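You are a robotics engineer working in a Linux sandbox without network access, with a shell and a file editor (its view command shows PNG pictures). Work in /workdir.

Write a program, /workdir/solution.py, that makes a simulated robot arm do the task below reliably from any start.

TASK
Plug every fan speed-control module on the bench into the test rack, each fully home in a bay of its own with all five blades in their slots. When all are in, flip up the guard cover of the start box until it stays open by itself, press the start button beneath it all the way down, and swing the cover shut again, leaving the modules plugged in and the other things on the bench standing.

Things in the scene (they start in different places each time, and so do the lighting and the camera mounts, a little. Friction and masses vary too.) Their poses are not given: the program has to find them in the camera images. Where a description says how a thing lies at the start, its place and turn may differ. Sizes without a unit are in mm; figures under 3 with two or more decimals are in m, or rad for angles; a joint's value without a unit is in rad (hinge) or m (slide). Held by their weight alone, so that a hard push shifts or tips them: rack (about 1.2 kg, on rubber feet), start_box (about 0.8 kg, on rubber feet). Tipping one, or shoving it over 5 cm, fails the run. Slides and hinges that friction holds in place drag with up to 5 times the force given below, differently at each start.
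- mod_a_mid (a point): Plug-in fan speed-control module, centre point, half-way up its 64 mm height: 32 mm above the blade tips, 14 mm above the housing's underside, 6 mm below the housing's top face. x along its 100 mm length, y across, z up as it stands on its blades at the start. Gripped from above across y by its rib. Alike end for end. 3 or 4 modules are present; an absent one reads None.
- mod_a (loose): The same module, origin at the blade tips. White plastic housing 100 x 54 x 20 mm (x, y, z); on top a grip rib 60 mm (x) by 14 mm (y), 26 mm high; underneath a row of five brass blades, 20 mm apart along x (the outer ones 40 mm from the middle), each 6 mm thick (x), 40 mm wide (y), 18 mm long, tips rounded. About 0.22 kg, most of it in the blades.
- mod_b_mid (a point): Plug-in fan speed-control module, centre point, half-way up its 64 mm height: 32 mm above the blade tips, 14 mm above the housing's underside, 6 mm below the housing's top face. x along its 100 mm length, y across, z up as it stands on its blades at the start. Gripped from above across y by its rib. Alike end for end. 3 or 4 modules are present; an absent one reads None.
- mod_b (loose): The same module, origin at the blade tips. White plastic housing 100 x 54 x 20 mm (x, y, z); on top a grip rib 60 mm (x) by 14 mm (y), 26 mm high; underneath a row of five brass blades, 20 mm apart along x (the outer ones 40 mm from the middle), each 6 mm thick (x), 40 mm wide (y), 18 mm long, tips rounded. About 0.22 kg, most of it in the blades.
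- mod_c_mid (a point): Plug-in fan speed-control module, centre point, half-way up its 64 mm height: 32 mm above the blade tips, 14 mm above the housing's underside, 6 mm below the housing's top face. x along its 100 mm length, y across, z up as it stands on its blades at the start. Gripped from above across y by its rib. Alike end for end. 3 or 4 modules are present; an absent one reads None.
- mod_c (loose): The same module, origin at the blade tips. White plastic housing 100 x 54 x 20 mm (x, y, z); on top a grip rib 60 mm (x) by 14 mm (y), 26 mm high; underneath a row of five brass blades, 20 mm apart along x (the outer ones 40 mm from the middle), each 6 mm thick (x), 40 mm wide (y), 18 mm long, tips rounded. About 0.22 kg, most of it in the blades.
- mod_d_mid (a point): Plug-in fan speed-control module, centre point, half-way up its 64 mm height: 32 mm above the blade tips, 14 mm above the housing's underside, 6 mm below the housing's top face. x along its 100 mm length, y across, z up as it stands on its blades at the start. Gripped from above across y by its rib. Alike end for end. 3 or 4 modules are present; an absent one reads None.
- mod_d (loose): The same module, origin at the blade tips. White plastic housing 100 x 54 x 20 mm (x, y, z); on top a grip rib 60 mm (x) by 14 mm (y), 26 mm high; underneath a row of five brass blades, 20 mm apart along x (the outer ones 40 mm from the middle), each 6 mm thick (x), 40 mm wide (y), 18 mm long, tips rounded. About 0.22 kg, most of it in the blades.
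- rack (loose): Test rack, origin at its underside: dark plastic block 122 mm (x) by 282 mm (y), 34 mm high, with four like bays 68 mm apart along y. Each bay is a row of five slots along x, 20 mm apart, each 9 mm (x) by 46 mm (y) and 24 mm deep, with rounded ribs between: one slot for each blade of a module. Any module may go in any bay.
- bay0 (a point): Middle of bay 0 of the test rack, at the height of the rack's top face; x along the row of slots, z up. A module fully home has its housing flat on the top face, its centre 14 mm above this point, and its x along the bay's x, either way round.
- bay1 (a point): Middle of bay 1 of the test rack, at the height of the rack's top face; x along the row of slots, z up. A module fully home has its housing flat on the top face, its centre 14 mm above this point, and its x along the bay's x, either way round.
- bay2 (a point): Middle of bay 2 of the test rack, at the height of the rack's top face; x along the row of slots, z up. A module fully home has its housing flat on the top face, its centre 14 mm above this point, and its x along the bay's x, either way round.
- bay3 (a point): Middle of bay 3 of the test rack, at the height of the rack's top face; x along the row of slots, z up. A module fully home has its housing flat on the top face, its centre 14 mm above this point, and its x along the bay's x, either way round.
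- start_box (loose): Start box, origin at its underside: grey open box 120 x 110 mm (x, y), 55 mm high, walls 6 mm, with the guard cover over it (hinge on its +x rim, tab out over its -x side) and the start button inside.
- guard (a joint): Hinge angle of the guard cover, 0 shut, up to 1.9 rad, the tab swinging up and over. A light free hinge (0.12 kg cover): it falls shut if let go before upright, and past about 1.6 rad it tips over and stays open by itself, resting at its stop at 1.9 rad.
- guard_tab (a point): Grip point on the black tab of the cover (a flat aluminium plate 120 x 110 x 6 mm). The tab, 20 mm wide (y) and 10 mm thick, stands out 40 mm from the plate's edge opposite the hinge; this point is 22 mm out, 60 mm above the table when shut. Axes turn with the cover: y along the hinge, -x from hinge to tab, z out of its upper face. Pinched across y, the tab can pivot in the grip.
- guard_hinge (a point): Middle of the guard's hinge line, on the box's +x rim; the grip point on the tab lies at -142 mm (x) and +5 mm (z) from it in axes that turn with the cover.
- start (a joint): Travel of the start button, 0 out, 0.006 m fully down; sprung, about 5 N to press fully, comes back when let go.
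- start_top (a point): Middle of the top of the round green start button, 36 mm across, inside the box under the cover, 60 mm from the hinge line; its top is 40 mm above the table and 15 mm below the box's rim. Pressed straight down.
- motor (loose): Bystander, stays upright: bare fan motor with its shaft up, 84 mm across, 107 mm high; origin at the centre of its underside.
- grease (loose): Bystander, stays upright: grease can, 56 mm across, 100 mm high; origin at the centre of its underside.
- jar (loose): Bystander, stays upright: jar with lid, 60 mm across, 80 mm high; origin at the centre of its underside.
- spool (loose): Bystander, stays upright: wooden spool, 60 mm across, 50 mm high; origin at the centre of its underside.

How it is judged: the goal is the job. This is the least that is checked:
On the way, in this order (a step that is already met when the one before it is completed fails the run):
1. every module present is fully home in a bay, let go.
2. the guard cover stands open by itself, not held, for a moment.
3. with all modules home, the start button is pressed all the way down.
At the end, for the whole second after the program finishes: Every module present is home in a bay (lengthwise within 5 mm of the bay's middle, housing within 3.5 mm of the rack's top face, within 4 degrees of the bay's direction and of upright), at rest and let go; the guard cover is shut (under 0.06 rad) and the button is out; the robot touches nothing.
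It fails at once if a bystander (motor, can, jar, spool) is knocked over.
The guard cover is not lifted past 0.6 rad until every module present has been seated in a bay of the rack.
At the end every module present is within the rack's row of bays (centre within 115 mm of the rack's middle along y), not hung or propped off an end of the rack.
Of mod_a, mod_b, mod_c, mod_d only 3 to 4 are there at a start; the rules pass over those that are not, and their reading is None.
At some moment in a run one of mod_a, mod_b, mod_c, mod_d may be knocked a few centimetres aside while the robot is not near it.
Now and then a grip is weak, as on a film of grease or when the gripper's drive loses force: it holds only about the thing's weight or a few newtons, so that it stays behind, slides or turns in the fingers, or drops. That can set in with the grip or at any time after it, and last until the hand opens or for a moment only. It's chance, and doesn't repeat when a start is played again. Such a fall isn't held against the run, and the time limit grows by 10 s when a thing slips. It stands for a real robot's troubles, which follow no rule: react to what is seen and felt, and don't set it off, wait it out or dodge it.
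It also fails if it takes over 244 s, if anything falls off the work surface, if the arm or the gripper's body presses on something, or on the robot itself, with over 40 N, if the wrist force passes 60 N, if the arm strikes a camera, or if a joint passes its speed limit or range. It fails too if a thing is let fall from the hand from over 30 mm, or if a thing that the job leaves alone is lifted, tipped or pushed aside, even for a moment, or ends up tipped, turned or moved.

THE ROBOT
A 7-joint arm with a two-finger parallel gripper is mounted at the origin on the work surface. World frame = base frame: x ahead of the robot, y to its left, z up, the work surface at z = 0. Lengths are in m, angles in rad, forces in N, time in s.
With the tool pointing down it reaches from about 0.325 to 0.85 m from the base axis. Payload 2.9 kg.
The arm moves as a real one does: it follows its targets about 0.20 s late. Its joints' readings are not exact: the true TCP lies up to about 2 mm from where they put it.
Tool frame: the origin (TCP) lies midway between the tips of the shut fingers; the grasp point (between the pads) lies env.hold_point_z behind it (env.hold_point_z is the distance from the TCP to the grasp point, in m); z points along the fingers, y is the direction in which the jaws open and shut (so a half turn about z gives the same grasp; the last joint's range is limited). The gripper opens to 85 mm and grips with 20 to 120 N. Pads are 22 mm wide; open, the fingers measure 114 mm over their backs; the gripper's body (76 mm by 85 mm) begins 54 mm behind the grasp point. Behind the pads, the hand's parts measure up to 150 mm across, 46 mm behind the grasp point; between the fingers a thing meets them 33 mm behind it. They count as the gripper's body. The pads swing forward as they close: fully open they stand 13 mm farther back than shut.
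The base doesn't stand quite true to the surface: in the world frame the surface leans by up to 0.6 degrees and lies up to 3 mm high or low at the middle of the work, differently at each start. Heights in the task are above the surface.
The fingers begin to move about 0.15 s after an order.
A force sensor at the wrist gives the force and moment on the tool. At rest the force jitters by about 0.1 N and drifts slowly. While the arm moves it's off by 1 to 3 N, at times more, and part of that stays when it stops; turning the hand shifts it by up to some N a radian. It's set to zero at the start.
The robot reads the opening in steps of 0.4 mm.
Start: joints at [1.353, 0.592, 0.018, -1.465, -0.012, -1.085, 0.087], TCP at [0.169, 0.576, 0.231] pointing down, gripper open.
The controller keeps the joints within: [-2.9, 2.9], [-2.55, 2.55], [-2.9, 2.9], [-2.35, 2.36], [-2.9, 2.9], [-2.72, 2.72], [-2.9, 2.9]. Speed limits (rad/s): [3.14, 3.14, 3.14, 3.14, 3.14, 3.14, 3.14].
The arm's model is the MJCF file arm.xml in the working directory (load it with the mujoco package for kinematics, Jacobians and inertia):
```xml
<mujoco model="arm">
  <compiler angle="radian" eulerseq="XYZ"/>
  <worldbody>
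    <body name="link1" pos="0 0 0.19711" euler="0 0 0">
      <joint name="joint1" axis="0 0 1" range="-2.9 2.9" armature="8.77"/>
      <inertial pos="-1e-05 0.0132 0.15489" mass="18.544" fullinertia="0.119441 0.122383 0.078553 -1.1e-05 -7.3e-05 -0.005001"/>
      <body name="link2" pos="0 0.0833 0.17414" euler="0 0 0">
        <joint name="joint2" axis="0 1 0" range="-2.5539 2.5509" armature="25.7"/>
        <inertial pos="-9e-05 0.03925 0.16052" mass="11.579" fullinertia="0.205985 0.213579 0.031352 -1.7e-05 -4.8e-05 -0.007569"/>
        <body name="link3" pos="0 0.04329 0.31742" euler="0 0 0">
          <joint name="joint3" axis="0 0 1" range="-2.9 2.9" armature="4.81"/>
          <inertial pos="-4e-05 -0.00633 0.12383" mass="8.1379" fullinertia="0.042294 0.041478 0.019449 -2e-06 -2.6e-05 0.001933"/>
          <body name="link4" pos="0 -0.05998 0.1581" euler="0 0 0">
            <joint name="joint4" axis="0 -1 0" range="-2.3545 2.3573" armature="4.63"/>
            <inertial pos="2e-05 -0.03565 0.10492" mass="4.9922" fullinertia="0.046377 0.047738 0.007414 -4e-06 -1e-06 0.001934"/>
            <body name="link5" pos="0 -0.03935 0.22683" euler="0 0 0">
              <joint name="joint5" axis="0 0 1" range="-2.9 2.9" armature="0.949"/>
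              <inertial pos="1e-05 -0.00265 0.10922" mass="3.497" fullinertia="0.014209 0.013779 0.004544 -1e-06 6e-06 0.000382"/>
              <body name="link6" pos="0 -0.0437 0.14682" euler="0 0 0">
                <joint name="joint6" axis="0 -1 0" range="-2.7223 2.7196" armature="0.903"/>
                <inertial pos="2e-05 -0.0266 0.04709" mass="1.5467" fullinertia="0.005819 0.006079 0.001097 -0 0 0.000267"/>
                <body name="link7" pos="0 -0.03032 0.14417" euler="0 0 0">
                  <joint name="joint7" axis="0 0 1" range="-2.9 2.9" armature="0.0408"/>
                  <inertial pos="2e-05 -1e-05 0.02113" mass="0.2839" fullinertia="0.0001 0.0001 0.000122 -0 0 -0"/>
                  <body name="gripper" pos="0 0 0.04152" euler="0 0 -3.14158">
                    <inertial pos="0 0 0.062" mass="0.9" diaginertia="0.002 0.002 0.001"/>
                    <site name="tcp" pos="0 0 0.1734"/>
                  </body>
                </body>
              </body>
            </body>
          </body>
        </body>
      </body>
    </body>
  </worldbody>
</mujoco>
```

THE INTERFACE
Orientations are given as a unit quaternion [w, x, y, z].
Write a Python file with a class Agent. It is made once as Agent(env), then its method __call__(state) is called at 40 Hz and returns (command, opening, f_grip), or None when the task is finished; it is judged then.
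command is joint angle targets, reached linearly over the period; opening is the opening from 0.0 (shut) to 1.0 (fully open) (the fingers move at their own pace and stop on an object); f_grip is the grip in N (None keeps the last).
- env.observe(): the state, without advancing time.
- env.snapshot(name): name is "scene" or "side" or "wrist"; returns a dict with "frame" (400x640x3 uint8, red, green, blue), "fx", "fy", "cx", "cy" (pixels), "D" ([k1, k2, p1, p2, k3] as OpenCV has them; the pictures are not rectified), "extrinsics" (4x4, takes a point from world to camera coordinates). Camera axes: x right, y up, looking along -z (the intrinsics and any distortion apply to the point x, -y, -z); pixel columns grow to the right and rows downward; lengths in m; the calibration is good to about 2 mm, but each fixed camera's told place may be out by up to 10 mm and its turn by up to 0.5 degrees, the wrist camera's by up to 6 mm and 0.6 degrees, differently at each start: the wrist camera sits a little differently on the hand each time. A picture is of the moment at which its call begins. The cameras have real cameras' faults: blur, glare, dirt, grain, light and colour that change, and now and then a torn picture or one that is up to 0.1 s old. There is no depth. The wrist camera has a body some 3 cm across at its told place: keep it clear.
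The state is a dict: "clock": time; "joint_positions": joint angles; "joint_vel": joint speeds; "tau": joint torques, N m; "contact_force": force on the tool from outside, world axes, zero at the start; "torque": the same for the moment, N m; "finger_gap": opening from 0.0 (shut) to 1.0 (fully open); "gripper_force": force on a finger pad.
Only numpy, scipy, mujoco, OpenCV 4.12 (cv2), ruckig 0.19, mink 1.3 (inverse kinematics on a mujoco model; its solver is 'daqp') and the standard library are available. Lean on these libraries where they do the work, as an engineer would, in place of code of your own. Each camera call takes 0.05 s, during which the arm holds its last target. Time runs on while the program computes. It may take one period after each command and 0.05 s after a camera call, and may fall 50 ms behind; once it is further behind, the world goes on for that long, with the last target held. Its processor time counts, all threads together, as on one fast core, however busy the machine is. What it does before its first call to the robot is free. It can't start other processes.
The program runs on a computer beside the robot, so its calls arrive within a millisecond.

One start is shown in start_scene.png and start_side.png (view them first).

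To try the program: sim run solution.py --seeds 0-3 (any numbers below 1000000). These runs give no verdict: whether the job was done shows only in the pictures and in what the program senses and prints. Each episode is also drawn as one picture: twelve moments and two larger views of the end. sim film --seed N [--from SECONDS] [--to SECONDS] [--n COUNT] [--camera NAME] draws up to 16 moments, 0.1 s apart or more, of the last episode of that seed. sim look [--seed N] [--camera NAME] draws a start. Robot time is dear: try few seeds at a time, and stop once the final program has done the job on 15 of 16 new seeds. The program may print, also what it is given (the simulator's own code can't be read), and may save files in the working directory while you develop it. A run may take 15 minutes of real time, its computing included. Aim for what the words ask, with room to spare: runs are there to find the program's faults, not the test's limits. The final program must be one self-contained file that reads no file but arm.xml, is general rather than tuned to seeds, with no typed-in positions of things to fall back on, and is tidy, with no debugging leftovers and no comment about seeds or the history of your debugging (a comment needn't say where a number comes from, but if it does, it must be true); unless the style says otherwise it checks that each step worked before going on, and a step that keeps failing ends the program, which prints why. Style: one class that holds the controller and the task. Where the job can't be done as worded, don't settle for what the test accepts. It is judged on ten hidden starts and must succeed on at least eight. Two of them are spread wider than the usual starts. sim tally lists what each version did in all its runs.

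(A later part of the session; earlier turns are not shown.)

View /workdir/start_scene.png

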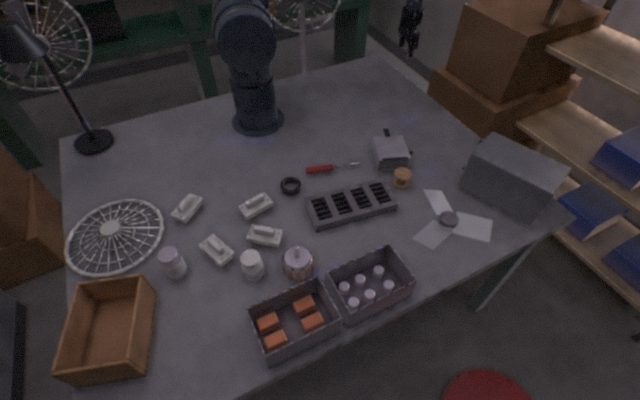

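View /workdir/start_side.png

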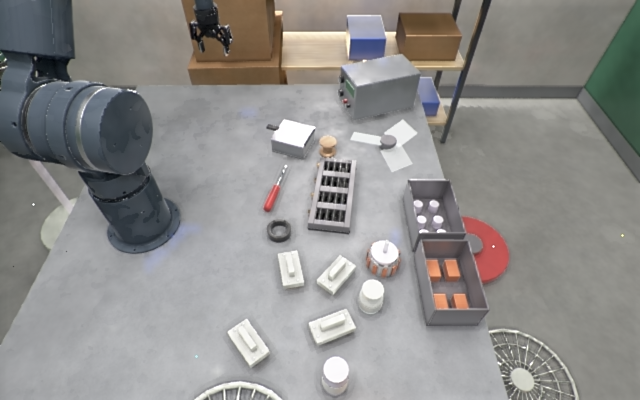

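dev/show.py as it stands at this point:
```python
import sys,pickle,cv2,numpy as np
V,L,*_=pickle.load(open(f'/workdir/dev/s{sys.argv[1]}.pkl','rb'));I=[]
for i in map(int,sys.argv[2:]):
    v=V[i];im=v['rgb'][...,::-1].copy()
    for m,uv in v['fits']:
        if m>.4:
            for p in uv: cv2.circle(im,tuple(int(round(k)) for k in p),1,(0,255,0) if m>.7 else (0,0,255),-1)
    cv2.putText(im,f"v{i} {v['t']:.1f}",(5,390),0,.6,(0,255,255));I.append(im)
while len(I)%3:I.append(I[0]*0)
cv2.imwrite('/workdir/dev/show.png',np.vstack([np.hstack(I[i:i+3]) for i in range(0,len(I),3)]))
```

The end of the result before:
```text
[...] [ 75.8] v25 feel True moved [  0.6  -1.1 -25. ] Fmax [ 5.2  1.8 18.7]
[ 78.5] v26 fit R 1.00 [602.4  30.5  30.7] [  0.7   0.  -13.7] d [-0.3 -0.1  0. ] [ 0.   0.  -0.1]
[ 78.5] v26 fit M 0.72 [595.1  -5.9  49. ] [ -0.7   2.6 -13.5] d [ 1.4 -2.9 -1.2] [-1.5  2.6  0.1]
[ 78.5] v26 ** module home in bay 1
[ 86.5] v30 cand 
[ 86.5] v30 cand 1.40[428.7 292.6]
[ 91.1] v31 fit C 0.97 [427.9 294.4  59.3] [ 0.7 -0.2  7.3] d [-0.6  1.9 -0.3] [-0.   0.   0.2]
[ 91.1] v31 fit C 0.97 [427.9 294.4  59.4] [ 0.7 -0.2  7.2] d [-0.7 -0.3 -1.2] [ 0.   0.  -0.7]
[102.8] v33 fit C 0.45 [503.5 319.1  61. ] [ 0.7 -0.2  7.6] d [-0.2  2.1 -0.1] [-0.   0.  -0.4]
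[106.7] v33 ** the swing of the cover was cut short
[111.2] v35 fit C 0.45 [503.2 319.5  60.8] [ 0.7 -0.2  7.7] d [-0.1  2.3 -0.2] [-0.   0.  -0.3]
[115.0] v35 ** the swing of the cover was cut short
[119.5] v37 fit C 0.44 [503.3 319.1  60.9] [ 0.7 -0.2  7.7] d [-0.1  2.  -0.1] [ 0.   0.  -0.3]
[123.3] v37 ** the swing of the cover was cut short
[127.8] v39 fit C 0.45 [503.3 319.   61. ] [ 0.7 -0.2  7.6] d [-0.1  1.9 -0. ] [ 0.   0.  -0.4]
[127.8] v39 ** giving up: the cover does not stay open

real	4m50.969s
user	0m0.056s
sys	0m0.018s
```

```bash
cd /workdir; python dev/show.py 5 11 17 19 15 26 22 31 32 34
```

View /workdir/dev/show.png

View /workdir/pics/film_6_5.png

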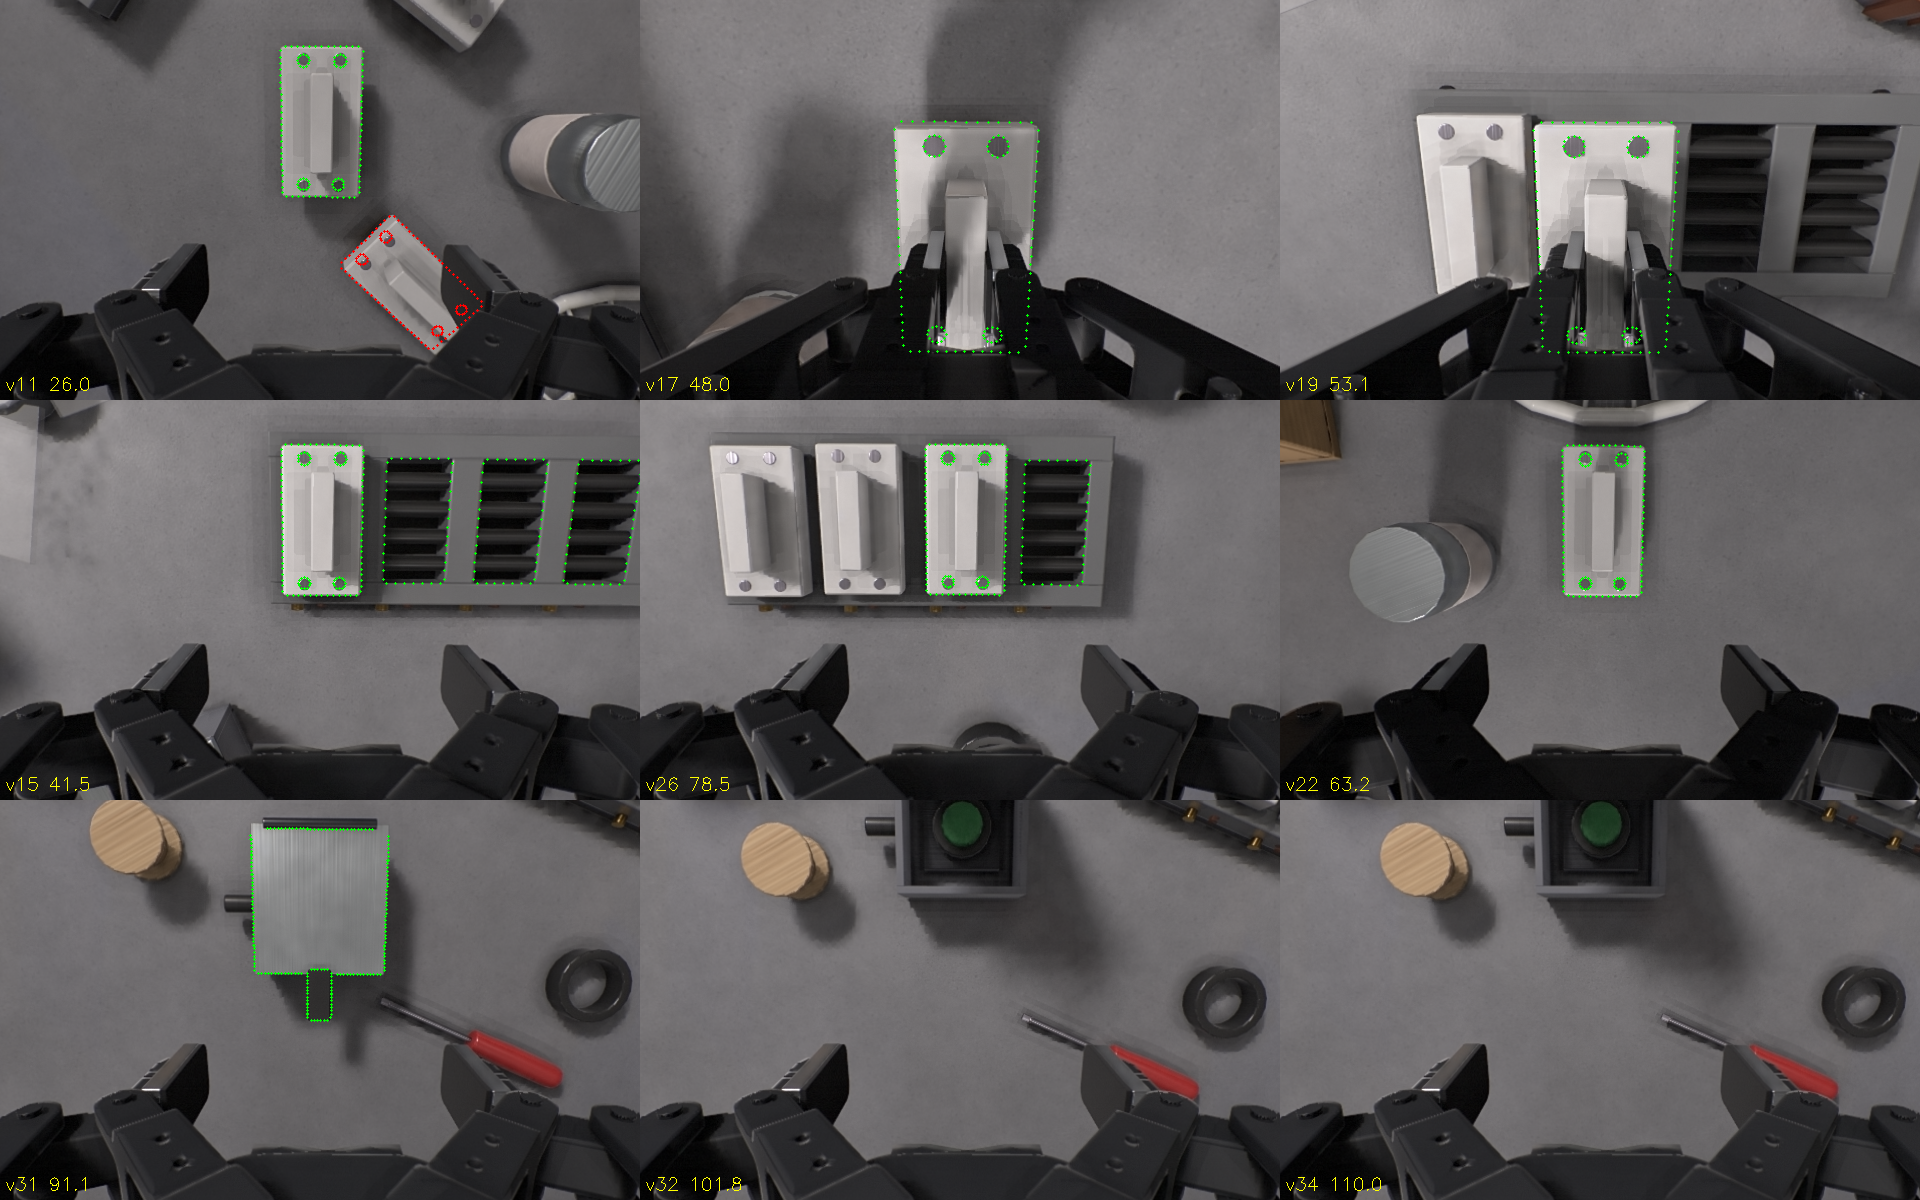

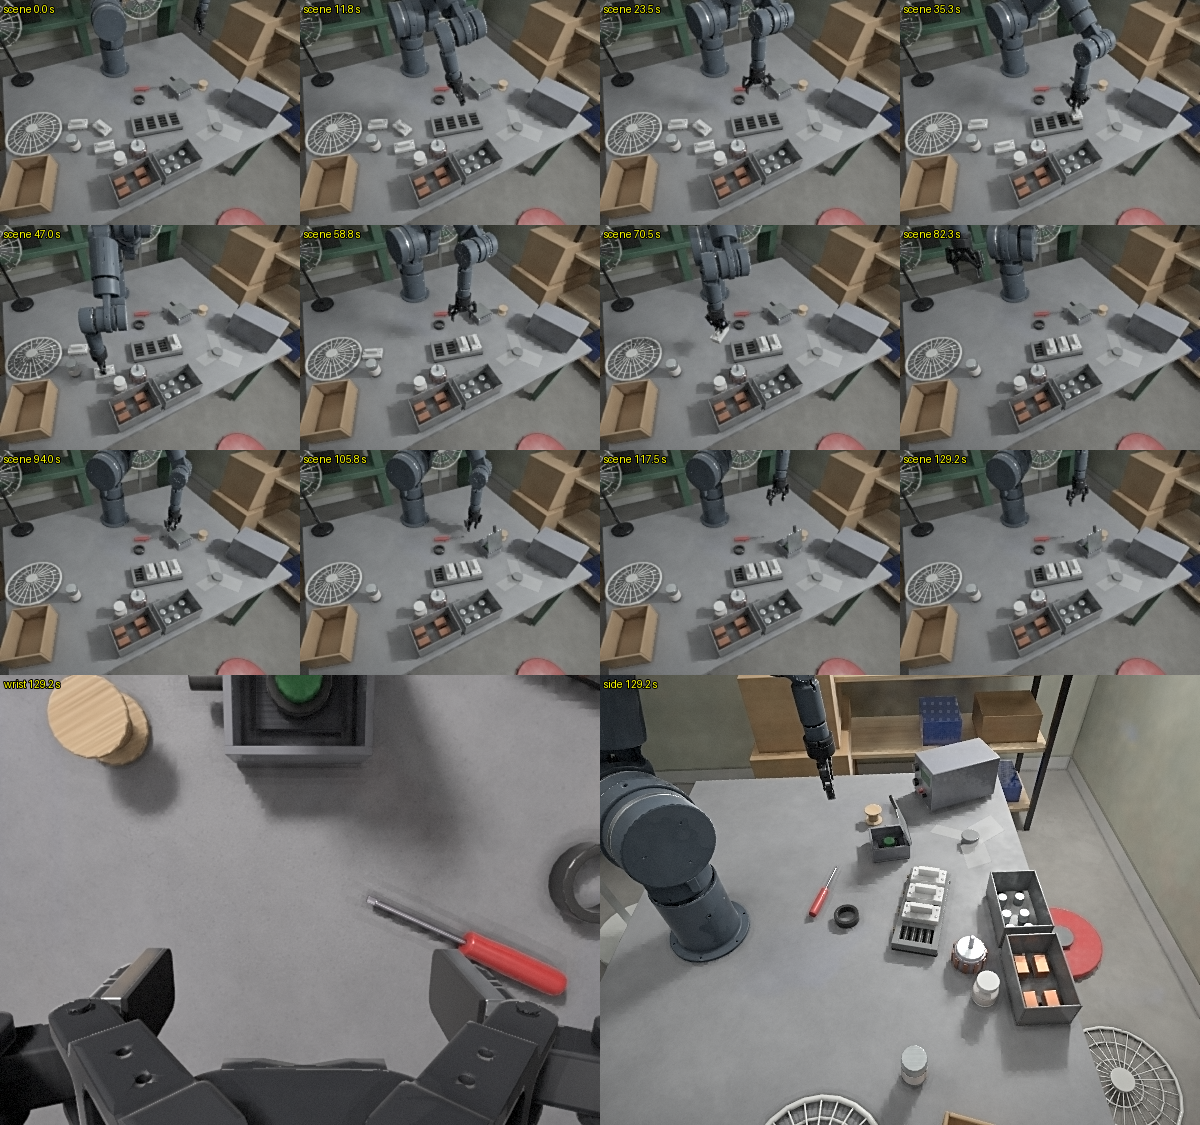

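```bash
cd /workdir; cat > dev/lg.py <<'E'
import sys,pickle,numpy as np
np.set_printoptions(precision=1,suppress=True,linewidth=170)
V,L,*_=pickle.load(open(f'/workdir/dev/s{sys.argv[1]}.pkl','rb'));a,b=map(float,sys.argv[2:4])
for l in L[(L[:,0]>a)&(L[:,0]<b)][::int(sys.argv[4])]: print('%.2f'%l[0],l[1:4]*1e3,(l[4:7]-l[1:4])*1e3,'F',l[7:10],'gap %.1f %.0f'%(l[10]*1e3,l[11]),l[12:15]*100)
E
python dev/lg.py 5 94.5 101 4; python dev/lg.py 5 37.3 39.5 2; sim film --seed 5 --from 95.5 --to 100.5 --n 12 --camera side;  sim film --seed 5 --from 95.5 --to 100.5 --n 12 --camera wrist
```

```text
94.53 [343.9 283.8  45.2] [-0.3  0.1 -0.2] F [ 1.3 -0.5  0.3] gap 33.1 0 [-4.1 -8.2 -0.7]
94.62 [343.9 283.8  45.1] [-0.3  0.1 -0.2] F [ 0.6 -0.3  2.7] gap 19.4 24 [-2.5  2.  -6. ]
94.72 [343.9 283.8  45.2] [-0.3  0.  -0.3] F [ 0.6 -0.2  2.6] gap 19.4 24 [-2.8  6.3 -6.8]
94.83 [343.9 283.8  45.2] [-0.3  0.   0.7] F [ 0.6 -0.4  2.4] gap 19.4 24 [-2.5  5.2 -6.7]
94.92 [343.9 283.8  45.2] [0.1 0.  6.5] F [ 0.7 -0.3  2.2] gap 19.4 24 [-2.7  3.3 -7.6]
95.03 [343.8 283.8  45.2] [ 1.   0.1 14.5] F [ 0.7 -0.4  2.2] gap 19.4 24 [-2.6  4.1 -6.2]
95.12 [343.4 283.2  46.6] [ 2.7  0.7 21. ] F [ 4.7  1.8 -2.1] gap 19.4 23 [ 37.1 -54.3   4. ]
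95.22 [340.  279.7  53.6] [ 7.8  4.3 21.8] F [ 1.4 -0.5 -3.2] gap 19.4 23 [8.4 9.6 3.2]
95.33 [341.3 280.3  63.6] [ 8.6  3.9 19.4] F [-0.9 -2.3 -2.4] gap 19.4 23 [-52.2  41.7 -11. ]
95.42 [344.9 283.4  73.6] [ 7.5  1.  17. ] F [-0.1 -0.9 -2.5] gap 19.4 23 [-36.   41.7 -14. ]
95.53 [348.7 284.3  82.1] [ 6.8  0.4 16. ] F [-0.1 -0.9 -1.9] gap 19.4 23 [-18.2  63.9  -6.3]
95.62 [351.6 284.6  89.7] [ 7.2  0.4 15.6] F [-1.  -0.6 -1.9] gap 19.4 23 [-2.3 66.6 -3.1]
95.72 [354.9 284.8  97.1] [ 7.6  0.6 15.3] F [ 0.1 -0.2 -2. ] gap 19.4 23 [ 5.3 62.9  2.9]
95.83 [358.5 285.1 104.3] [ 8.1  0.8 14.9] F [-0.7  0.9 -2.1] gap 19.4 24 [16.5 56.3  5.6]
95.92 [362.5 285.5 111.5] [ 8.6  0.9 14.3] F [ 0.3  1.4 -2.5] gap 19.4 24 [26.9 46.2  4.6]
96.03 [366.8 285.9 118.4] [ 9.2  0.9 13.8] F [ 0.9  1.6 -3.3] gap 19.4 24 [23.9 25.7  6.9]
96.12 [371.2 286.1 124.9] [10.   1.3 13.3] F [ 2.1  0.3 -4.1] gap 19.4 24 [10.3 15.3  3.1]
96.22 [375.7 286.4 131.1] [11.   1.7 12.8] F [ 1.8  0.6 -4.4] gap 19.4 24 [ 9.9 22.1  3.2]
96.33 [380.8 287.  137.2] [11.8  1.8 12.2] F [ 1.3  0.5 -4.1] gap 19.4 24 [ 9.2 25.   1.7]
96.42 [386.1 287.6 143. ] [12.5  1.9 11.6] F [ 1.1 -0.2 -4.4] gap 19.4 25 [ 7.2 29.6  0.8]
96.53 [391.8 288.2 148.4] [13.2  2.  10.9] F [ 0.7  0.2 -5.1] gap 19.4 25 [ 4.1 33.2  1.4]
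96.62 [397.8 288.9 153.5] [13.8  2.1 10.2] F [ 0.3 -0.1 -5.3] gap 19.4 25 [ 0.2 36.5  0.9]
96.72 [404.2 289.6 158.6] [14.2  2.2  9.1] F [ 0.6  0.2 -5. ] gap 19.4 25 [-6.6 39.8 -1. ]
96.83 [411.1 290.5 164.1] [14.4  2.2  7.3] F [ 0.6 -0.9 -5.5] gap 19.4 25 [-23.6  41.9  -2.1]
96.92 [418.5 291.7 169.8] [14.3  1.9  4.8] F [ 0.9 -1.2 -4.7] gap 19.4 26 [-27.   45.7  -0.2]
97.03 [426.2 293.2 175.4] [14.   1.3  2.1] F [ 0.4 -0.8 -4.5] gap 19.4 26 [-26.3  49.    0.6]
97.12 [433.1 294.  177.5] [14.7  1.5  2.4] F [ 0.  -0.2 -4.8] gap 19.4 26 [-13.8  53.5  -2.7]
97.22 [439.8 294.4 178.4] [15.7  2.   3.5] F [ 0.2 -0.3 -4.7] gap 19.4 26 [-12.5  54.6  -3.1]
97.33 [447.  295.  179.6] [16.3  2.4  3.9] F [-0.4 -0.1 -4.4] gap 19.4 26 [-10.4  59.8  -0.9]
97.42 [454.7 296.  181.4] [16.4  2.3  3.2] F [ 0.3 -0.5 -4.7] gap 19.4 26 [-9.6 44.8 -0.8]
97.53 [462.5 297.  183. ] [16.6  2.3  2.3] F [ 0.4 -0.3 -4.7] gap 19.4 26 [-9.7 44.4 -1.6]
97.62 [470.2 298.  184.2] [16.7  2.4  1.4] F [ 0.2 -0.4 -4.8] gap 19.4 26 [-11.   46.6  -0.7]
97.72 [478.1 299.  184.9] [16.8  2.4  0.5] F [ 0.  -0.1 -5.8] gap 19.4 26 [-12.4  46.    0.1]
97.83 [485.9 300.  185.1] [16.9  2.3 -0.3] F [ 0.1 -0.9 -4.9] gap 19.4 26 [-12.9  46.2  -1.2]
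97.92 [493.8 301.1 185. ] [16.9  2.3 -1.3] F [ 0.8 -0.7 -5.2] gap 19.4 26 [-12.5  47.7  -1.6]
98.03 [501.7 302.2 184.4] [16.8  2.2 -2.2] F [ 0.  -0.3 -4.5] gap 19.4 26 [-16.   47.   -1.9]
98.12 [509.5 303.3 183.3] [16.6  2.1 -3. ] F [ 0.4 -0.5 -4.3] gap 19.4 26 [-17.5  51.   -2.2]
98.22 [517.2 304.3 181.9] [13.7  1.8 -3. ] F [ 0.  -0.6 -4.3] gap 19.4 26 [-17.3  47.4  -2.7]
98.33 [524.3 305.2 179.9] [ 7.2  0.9 -1.3] F [ 0.3 -0.7 -4.3] gap 19.4 26 [-16.8  48.7  -3.7]
98.42 [528.5 305.6 178.1] [3.  0.5 0.6] F [ 1.3 -0.4 -4.9] gap 19.4 26 [-14.9  36.8  -0.8]
98.53 [530.  305.9 178.1] [1.5 0.2 0.6] F [ 0.  -0.7 -4.5] gap 19.4 26 [-20.1  45.4  -0.9]
98.62 [530.8 306.2 178.6] [ 0.8 -0.1  0.1] F [ 0.2 -0.7 -4.9] gap 19.4 26 [-27.1  42.1  -1.4]
98.72 [531.1 306.4 178.7] [ 0.4 -0.3 -0.1] F [ 0.4 -0.8 -4.8] gap 19.4 26 [-27.6  35.9  -2.8]
98.83 [531.3 306.4 178.9] [ 0.3 -0.3 -0.2] F [ 0.2 -0.7 -4.9] gap 19.4 26 [-26.7  39.2  -1.4]
98.92 [531.7 306.6 179.1] [-0.2 -0.5 -0.4] F [ 1.2 -0.8 -0.2] gap 22.0 0 [-8.3 -6.4 -1.9]
99.03 [533.1 306.6 180.1] [-1.5 -0.5 -1.4] F [ 1.2 -0.4  0.5] gap 36.5 0 [-5.9 -8.4 -1.1]
99.12 [532.9 306.6 179.8] [-1.4 -0.5 -1.1] F [ 1.2 -0.4  0.3] gap 49.5 0 [-6.7 -4.7 -1.7]
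99.22 [532.8 306.5 180. ] [-1.3 -0.4 -1.3] F [ 1.5 -0.2  0.4] gap 49.9 0 [-3.4 -8.3 -2.5]
99.33 [532.2 306.1 179.9] [-0.7  0.  -0.2] F [ 1.1 -0.3  0.3] gap 49.9 0 [-5.2 -7.5 -2.6]
99.42 [532.2 306.1 179.9] [-0.7 -0.   6.7] F [ 1.1 -0.5  0.5] gap 49.9 0 [-5.5 -7.6 -2.9]
99.53 [531.3 305.5 180.2] [ 0.2  0.6 21.3] F [ 1.1 -0.8 -0.1] gap 49.9 0 [-5.7 -7.7 -3.3]
99.62 [529.9 304.5 182.7] [ 1.7  1.6 37.3] F [ 1.9  0.4 -0.7] gap 49.9 0 [ -3.5 -11.6  -4.1]
99.72 [529.2 303.9 193.6] [ 2.3  2.2 42.3] F [ 1.3 -0.3 -0.9] gap 49.9 0 [-7.9 -7.1 -3.1]
99.83 [531.1 305.  213.1] [ 0.4  1.2 30.9] F [ 1.6 -0.5  0.1] gap 49.9 0 [-4.  -9.9 -1.7]
99.92 [532.2 305.4 229.3] [-0.7  0.7 16.2] F [0.5 0.2 1. ] gap 49.9 0 [-4.6 -7.4 -2.3]
100.03 [532.4 305.5 239. ] [-1.3  0.6  6.6] F [ 1.3 -0.6  1.1] gap 49.9 0 [-5.1 -9.3 -1.6]
100.12 [532.  305.2 242.6] [-5.8  0.3  3.1] F [ 1.2 -0.   0.7] gap 49.9 0 [-4.4 -9.5 -4.2]
100.22 [531.8 305.1 244. ] [-18.9  -1.3   2.2] F [ 1.3 -0.2 -0.1] gap 62.9 0 [-5.  -8.9 -3. ]
100.33 [527.2 301.9 246.5] [-36.7  -0.9   0.5] F [ 3.1 -0.9  1.4] gap 76.7 0 [ -8.4 -14.7  -2. ]
100.42 [512.5 299.8 245.6] [-51.1  -2.4   2.4] F [ 1.7  0.3 -0.6] gap 84.9 0 [ -1.3 -12.9  -1.2]
100.53 [492.2 297.7 247.1] [-61.4  -4.1   2. ] F [ 2.4 -1.1  0.9] gap 84.9 0 [ -3.6 -14.4  -1.8]
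100.62 [465.4 295.5 249.4] [-60.6  -5.1   0.7] F [ 0.3 -0.5  0.6] gap 84.9 0 [-3.6 -4.6 -2.1]
100.72 [437.1 292.8 252.1] [-49.7  -4.6  -1.5] F [ 0.6 -0.8 -0.2] gap 84.9 0 [-3.2 -0.6 -1.7]
100.83 [412.4 290.  254.5] [-33.5  -2.9  -3.5] F [-0.9 -0.7  1.3] gap 84.9 0 [-4.3  5.8 -1.5]
100.92 [394.6 287.8 255.9] [-17.4  -0.9  -4.9] F [ 0.3 -0.6 -0.3] gap 84.9 0 [-6.1  6.3 -0.3]
37.32 [626.2 130.   69.4] [-0.3 -0.4 -2.8] F [ 2.7 -1.2 -1. ] gap 12.7 68 [-14.8 -39.5  -5.5]
37.37 [626.2 130.   68.8] [-0.3 -0.3 -2.8] F [ 3.  -1.2 -1.4] gap 12.7 68 [-15.4 -43.9  -8.7]
37.42 [626.2 130.   68.2] [-0.3 -0.3 -2.8] F [ 3.1 -1.4 -0.8] gap 12.7 68 [-17.7 -48.4  -6.6]
37.47 [626.2 129.8  67.6] [-0.3 -0.1 -2.8] F [ 2.9 -0.7 -0.9] gap 12.7 68 [-10.  -41.6  -7.4]
37.52 [626.1 129.2  66.9] [-0.2  0.5 -2.7] F [ 2.9 -1.3 -0.9] gap 12.7 68 [-13.3 -37.1  -6.1]
37.57 [626.  128.8  66.3] [-0.1  0.9 -2.7] F [ 3.  -1.6 -1.3] gap 12.7 68 [-15.5 -35.9  -7.8]
37.62 [625.9 128.8  65.6] [-0.   1.  -2.6] F [ 2.6 -1.2 -1.1] gap 12.7 68 [-17.1 -35.5  -5.8]
37.67 [625.9 128.8  65. ] [-0.1  1.1 -2.6] F [ 2.5 -1.1 -1.3] gap 12.7 68 [-13.9 -34.3  -6.5]
37.72 [626.  128.8  64.4] [-0.1  1.1 -2.6] F [ 2.7 -1.1 -1.3] gap 12.7 68 [-14.4 -35.9  -7.8]
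37.77 [626.  128.8  63.8] [-0.1  1.2 -2.6] F [ 2.4 -1.1 -1.1] gap 12.7 68 [-12.  -33.6  -5.3]
37.82 [626.  128.8  63.2] [-0.1  1.3 -2.6] F [ 2.5 -1.1 -1.1] gap 12.7 68 [-14.5 -32.9  -7.2]
37.87 [626.  128.8  62.6] [-0.   1.3 -2.6] F [ 2.5 -1.  -1.3] gap 12.7 68 [-11.9 -32.5  -6.5]
37.92 [626.  128.9  62. ] [-0.   1.4 -2.6] F [ 2.5 -1.  -1.1] gap 12.7 68 [-12.5 -30.1  -6.3]
37.97 [626.  128.9  61.4] [-0.   1.4 -2.6] F [ 2.6 -1.1 -1.1] gap 12.7 68 [-13.2 -28.   -6.4]
38.02 [626.  129.   60.8] [-0.1  1.4 -2.6] F [ 2.4 -1.4 -1.1] gap 12.7 68 [-18.9 -33.1  -8.1]
38.07 [626.1 129.4  60.1] [-0.1  1.  -2.5] F [ 3.  -1.1 -1.4] gap 12.7 68 [-18.  -37.9  -7.2]
38.12 [626.2 129.9  59.5] [-0.3  0.5 -2.5] F [ 2.9 -1.1 -1.2] gap 12.7 68 [-18.1 -42.5  -7.9]
38.17 [626.2 129.9  58.9] [-0.3  0.4 -2.5] F [ 2.7 -0.9 -1.2] gap 12.7 68 [-11.5 -38.7  -7.2]
38.22 [626.2 129.8  58.4] [-0.3  0.6 -2.6] F [ 2.7 -1.4 -1.1] gap 12.7 68 [-13.1 -37.4  -6.1]
38.27 [626.2 129.8  57.7] [-0.3  0.6 -2.5] F [ 2.9 -1.5 -1. ] gap 12.7 68 [-17.4 -42.8  -6.4]
38.32 [626.2 129.8  57.1] [-0.3  0.5 -2.5] F [ 3.1 -1.5 -1.2] gap 12.7 68 [-15.9 -42.8  -7.5]
38.37 [626.2 129.9  56.5] [-0.3  0.5 -2.5] F [ 3.1 -1.2 -1.2] gap 12.7 68 [-14.6 -44.   -7.5]
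38.42 [626.1 129.8  55.9] [-0.3  0.5 -2.5] F [ 3.2 -1.4 -1.4] gap 12.7 68 [-16.8 -43.9  -8. ]
38.47 [626.  129.8  55.3] [-0.1  0.5 -2.3] F [ 1.3 -0.4  4.6] gap 12.7 69 [ -6.5 -24.9  -2.5]
38.52 [626.1 129.9  55.3] [-0.2  0.4 -2.3] F [-0.1 -0.9  7.1] gap 12.7 69 [-25.9   3.3  -6.5]
38.57 [626.1 129.8  55.2] [-0.3  0.5 -2. ] F [-2.8  0.4 15.5] gap 12.7 71 [-3.  53.  -3.9]
38.62 [626.1 129.9  55.2] [-0.5  0.5 -1.7] F [-3.3  0.4 17.8] gap 12.7 71 [-2.7 63.9 -5. ]
38.67 [626.1 129.8  55.2] [-0.6  0.5 -1.5] F [-4.   0.5 19. ] gap 12.7 71 [-2.2 75.2 -3. ]
38.72 [626.1 129.9  55.2] [-0.6  0.4 -1.5] F [-4.3  0.6 19.4] gap 12.7 71 [ 2.  83.6 -4.4]
38.77 [626.1 129.9  55.2] [-0.6  0.5 -1.5] F [-4.2  0.3 19.2] gap 12.7 71 [-5.8 84.1 -4.3]
38.82 [626.1 129.9  55.2] [-0.6  0.4 -1.5] F [-4.4  0.5 19.5] gap 12.7 71 [ 0.7 87.6 -3.8]
38.87 [626.4 130.1  54.3] [-1.   0.3 -0.6] F [ 1.5 -0.6  0.4] gap 18.6 0 [ -6.8 -11.2  -5.3]
38.92 [625.5 129.7  53.3] [-0.   0.6  0.4] F [ 1.2 -1.2 -0.5] gap 25.7 0 [-7.6 -7.7 -5.5]
38.97 [625.4 129.7  53.7] [ 0.1  0.6 -0. ] F [ 1.7 -0.8  0.5] gap 33.1 0 [-8.4 -8.  -4.7]
39.02 [625.6 129.8  53.9] [-0.1  0.5 -0.2] F [ 1.9 -0.8  0.9] gap 39.5 0 [ -7.2 -11.6  -4. ]
39.07 [625.1 129.7  53.4] [0.4 0.6 0.3] F [ 1.5 -1.   0.2] gap 39.8 0 [-7.5 -7.9 -4.8]
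39.12 [625.2 129.6  53.4] [0.3 0.7 0.3] F [ 1.4 -1.2  0.6] gap 39.8 0 [ -7.8 -10.   -5.2]
39.17 [625.4 129.7  53.7] [ 0.   0.6 -0. ] F [ 1.6 -1.1  0.9] gap 39.8 0 [ -7.4 -11.7  -5.1]
39.22 [625.4 129.8  53.7] [0.1 0.5 0.4] F [ 1.6 -0.8  0.7] gap 39.8 0 [ -6.1 -11.2  -4.1]
39.27 [625.2 129.7  53.4] [0.3 0.6 2.2] F [ 1.5 -1.1  0.3] gap 39.8 0 [-8.9 -9.3 -4.4]
39.32 [625.3 129.6  53.5] [0.2 0.7 5.5] F [ 1.7 -1.2  0.6] gap 39.8 0 [ -8.9 -11.1  -2.9]
39.37 [625.4 129.7  53.7] [ 0.1  0.6 11. ] F [ 1.8 -0.8  0.7] gap 39.8 0 [-8.  -9.9 -4.3]
39.42 [625.3 129.8  53.6] [ 0.2  0.5 19. ] F [ 1.5 -1.   0.5] gap 39.8 0 [-6.3 -9.3 -4.2]
39.47 [625.2 129.7  53.5] [ 0.3  0.6 29.2] F [ 1.5 -0.9  0.4] gap 39.8 0 [-7.8 -9.9 -5.5]
picture: /workdir/pics/part_0_5.png
picture: /workdir/pics/part_1_5.png
```

View /workdir/pics/part_0_5.png

View /workdir/pics/part_1_5.png

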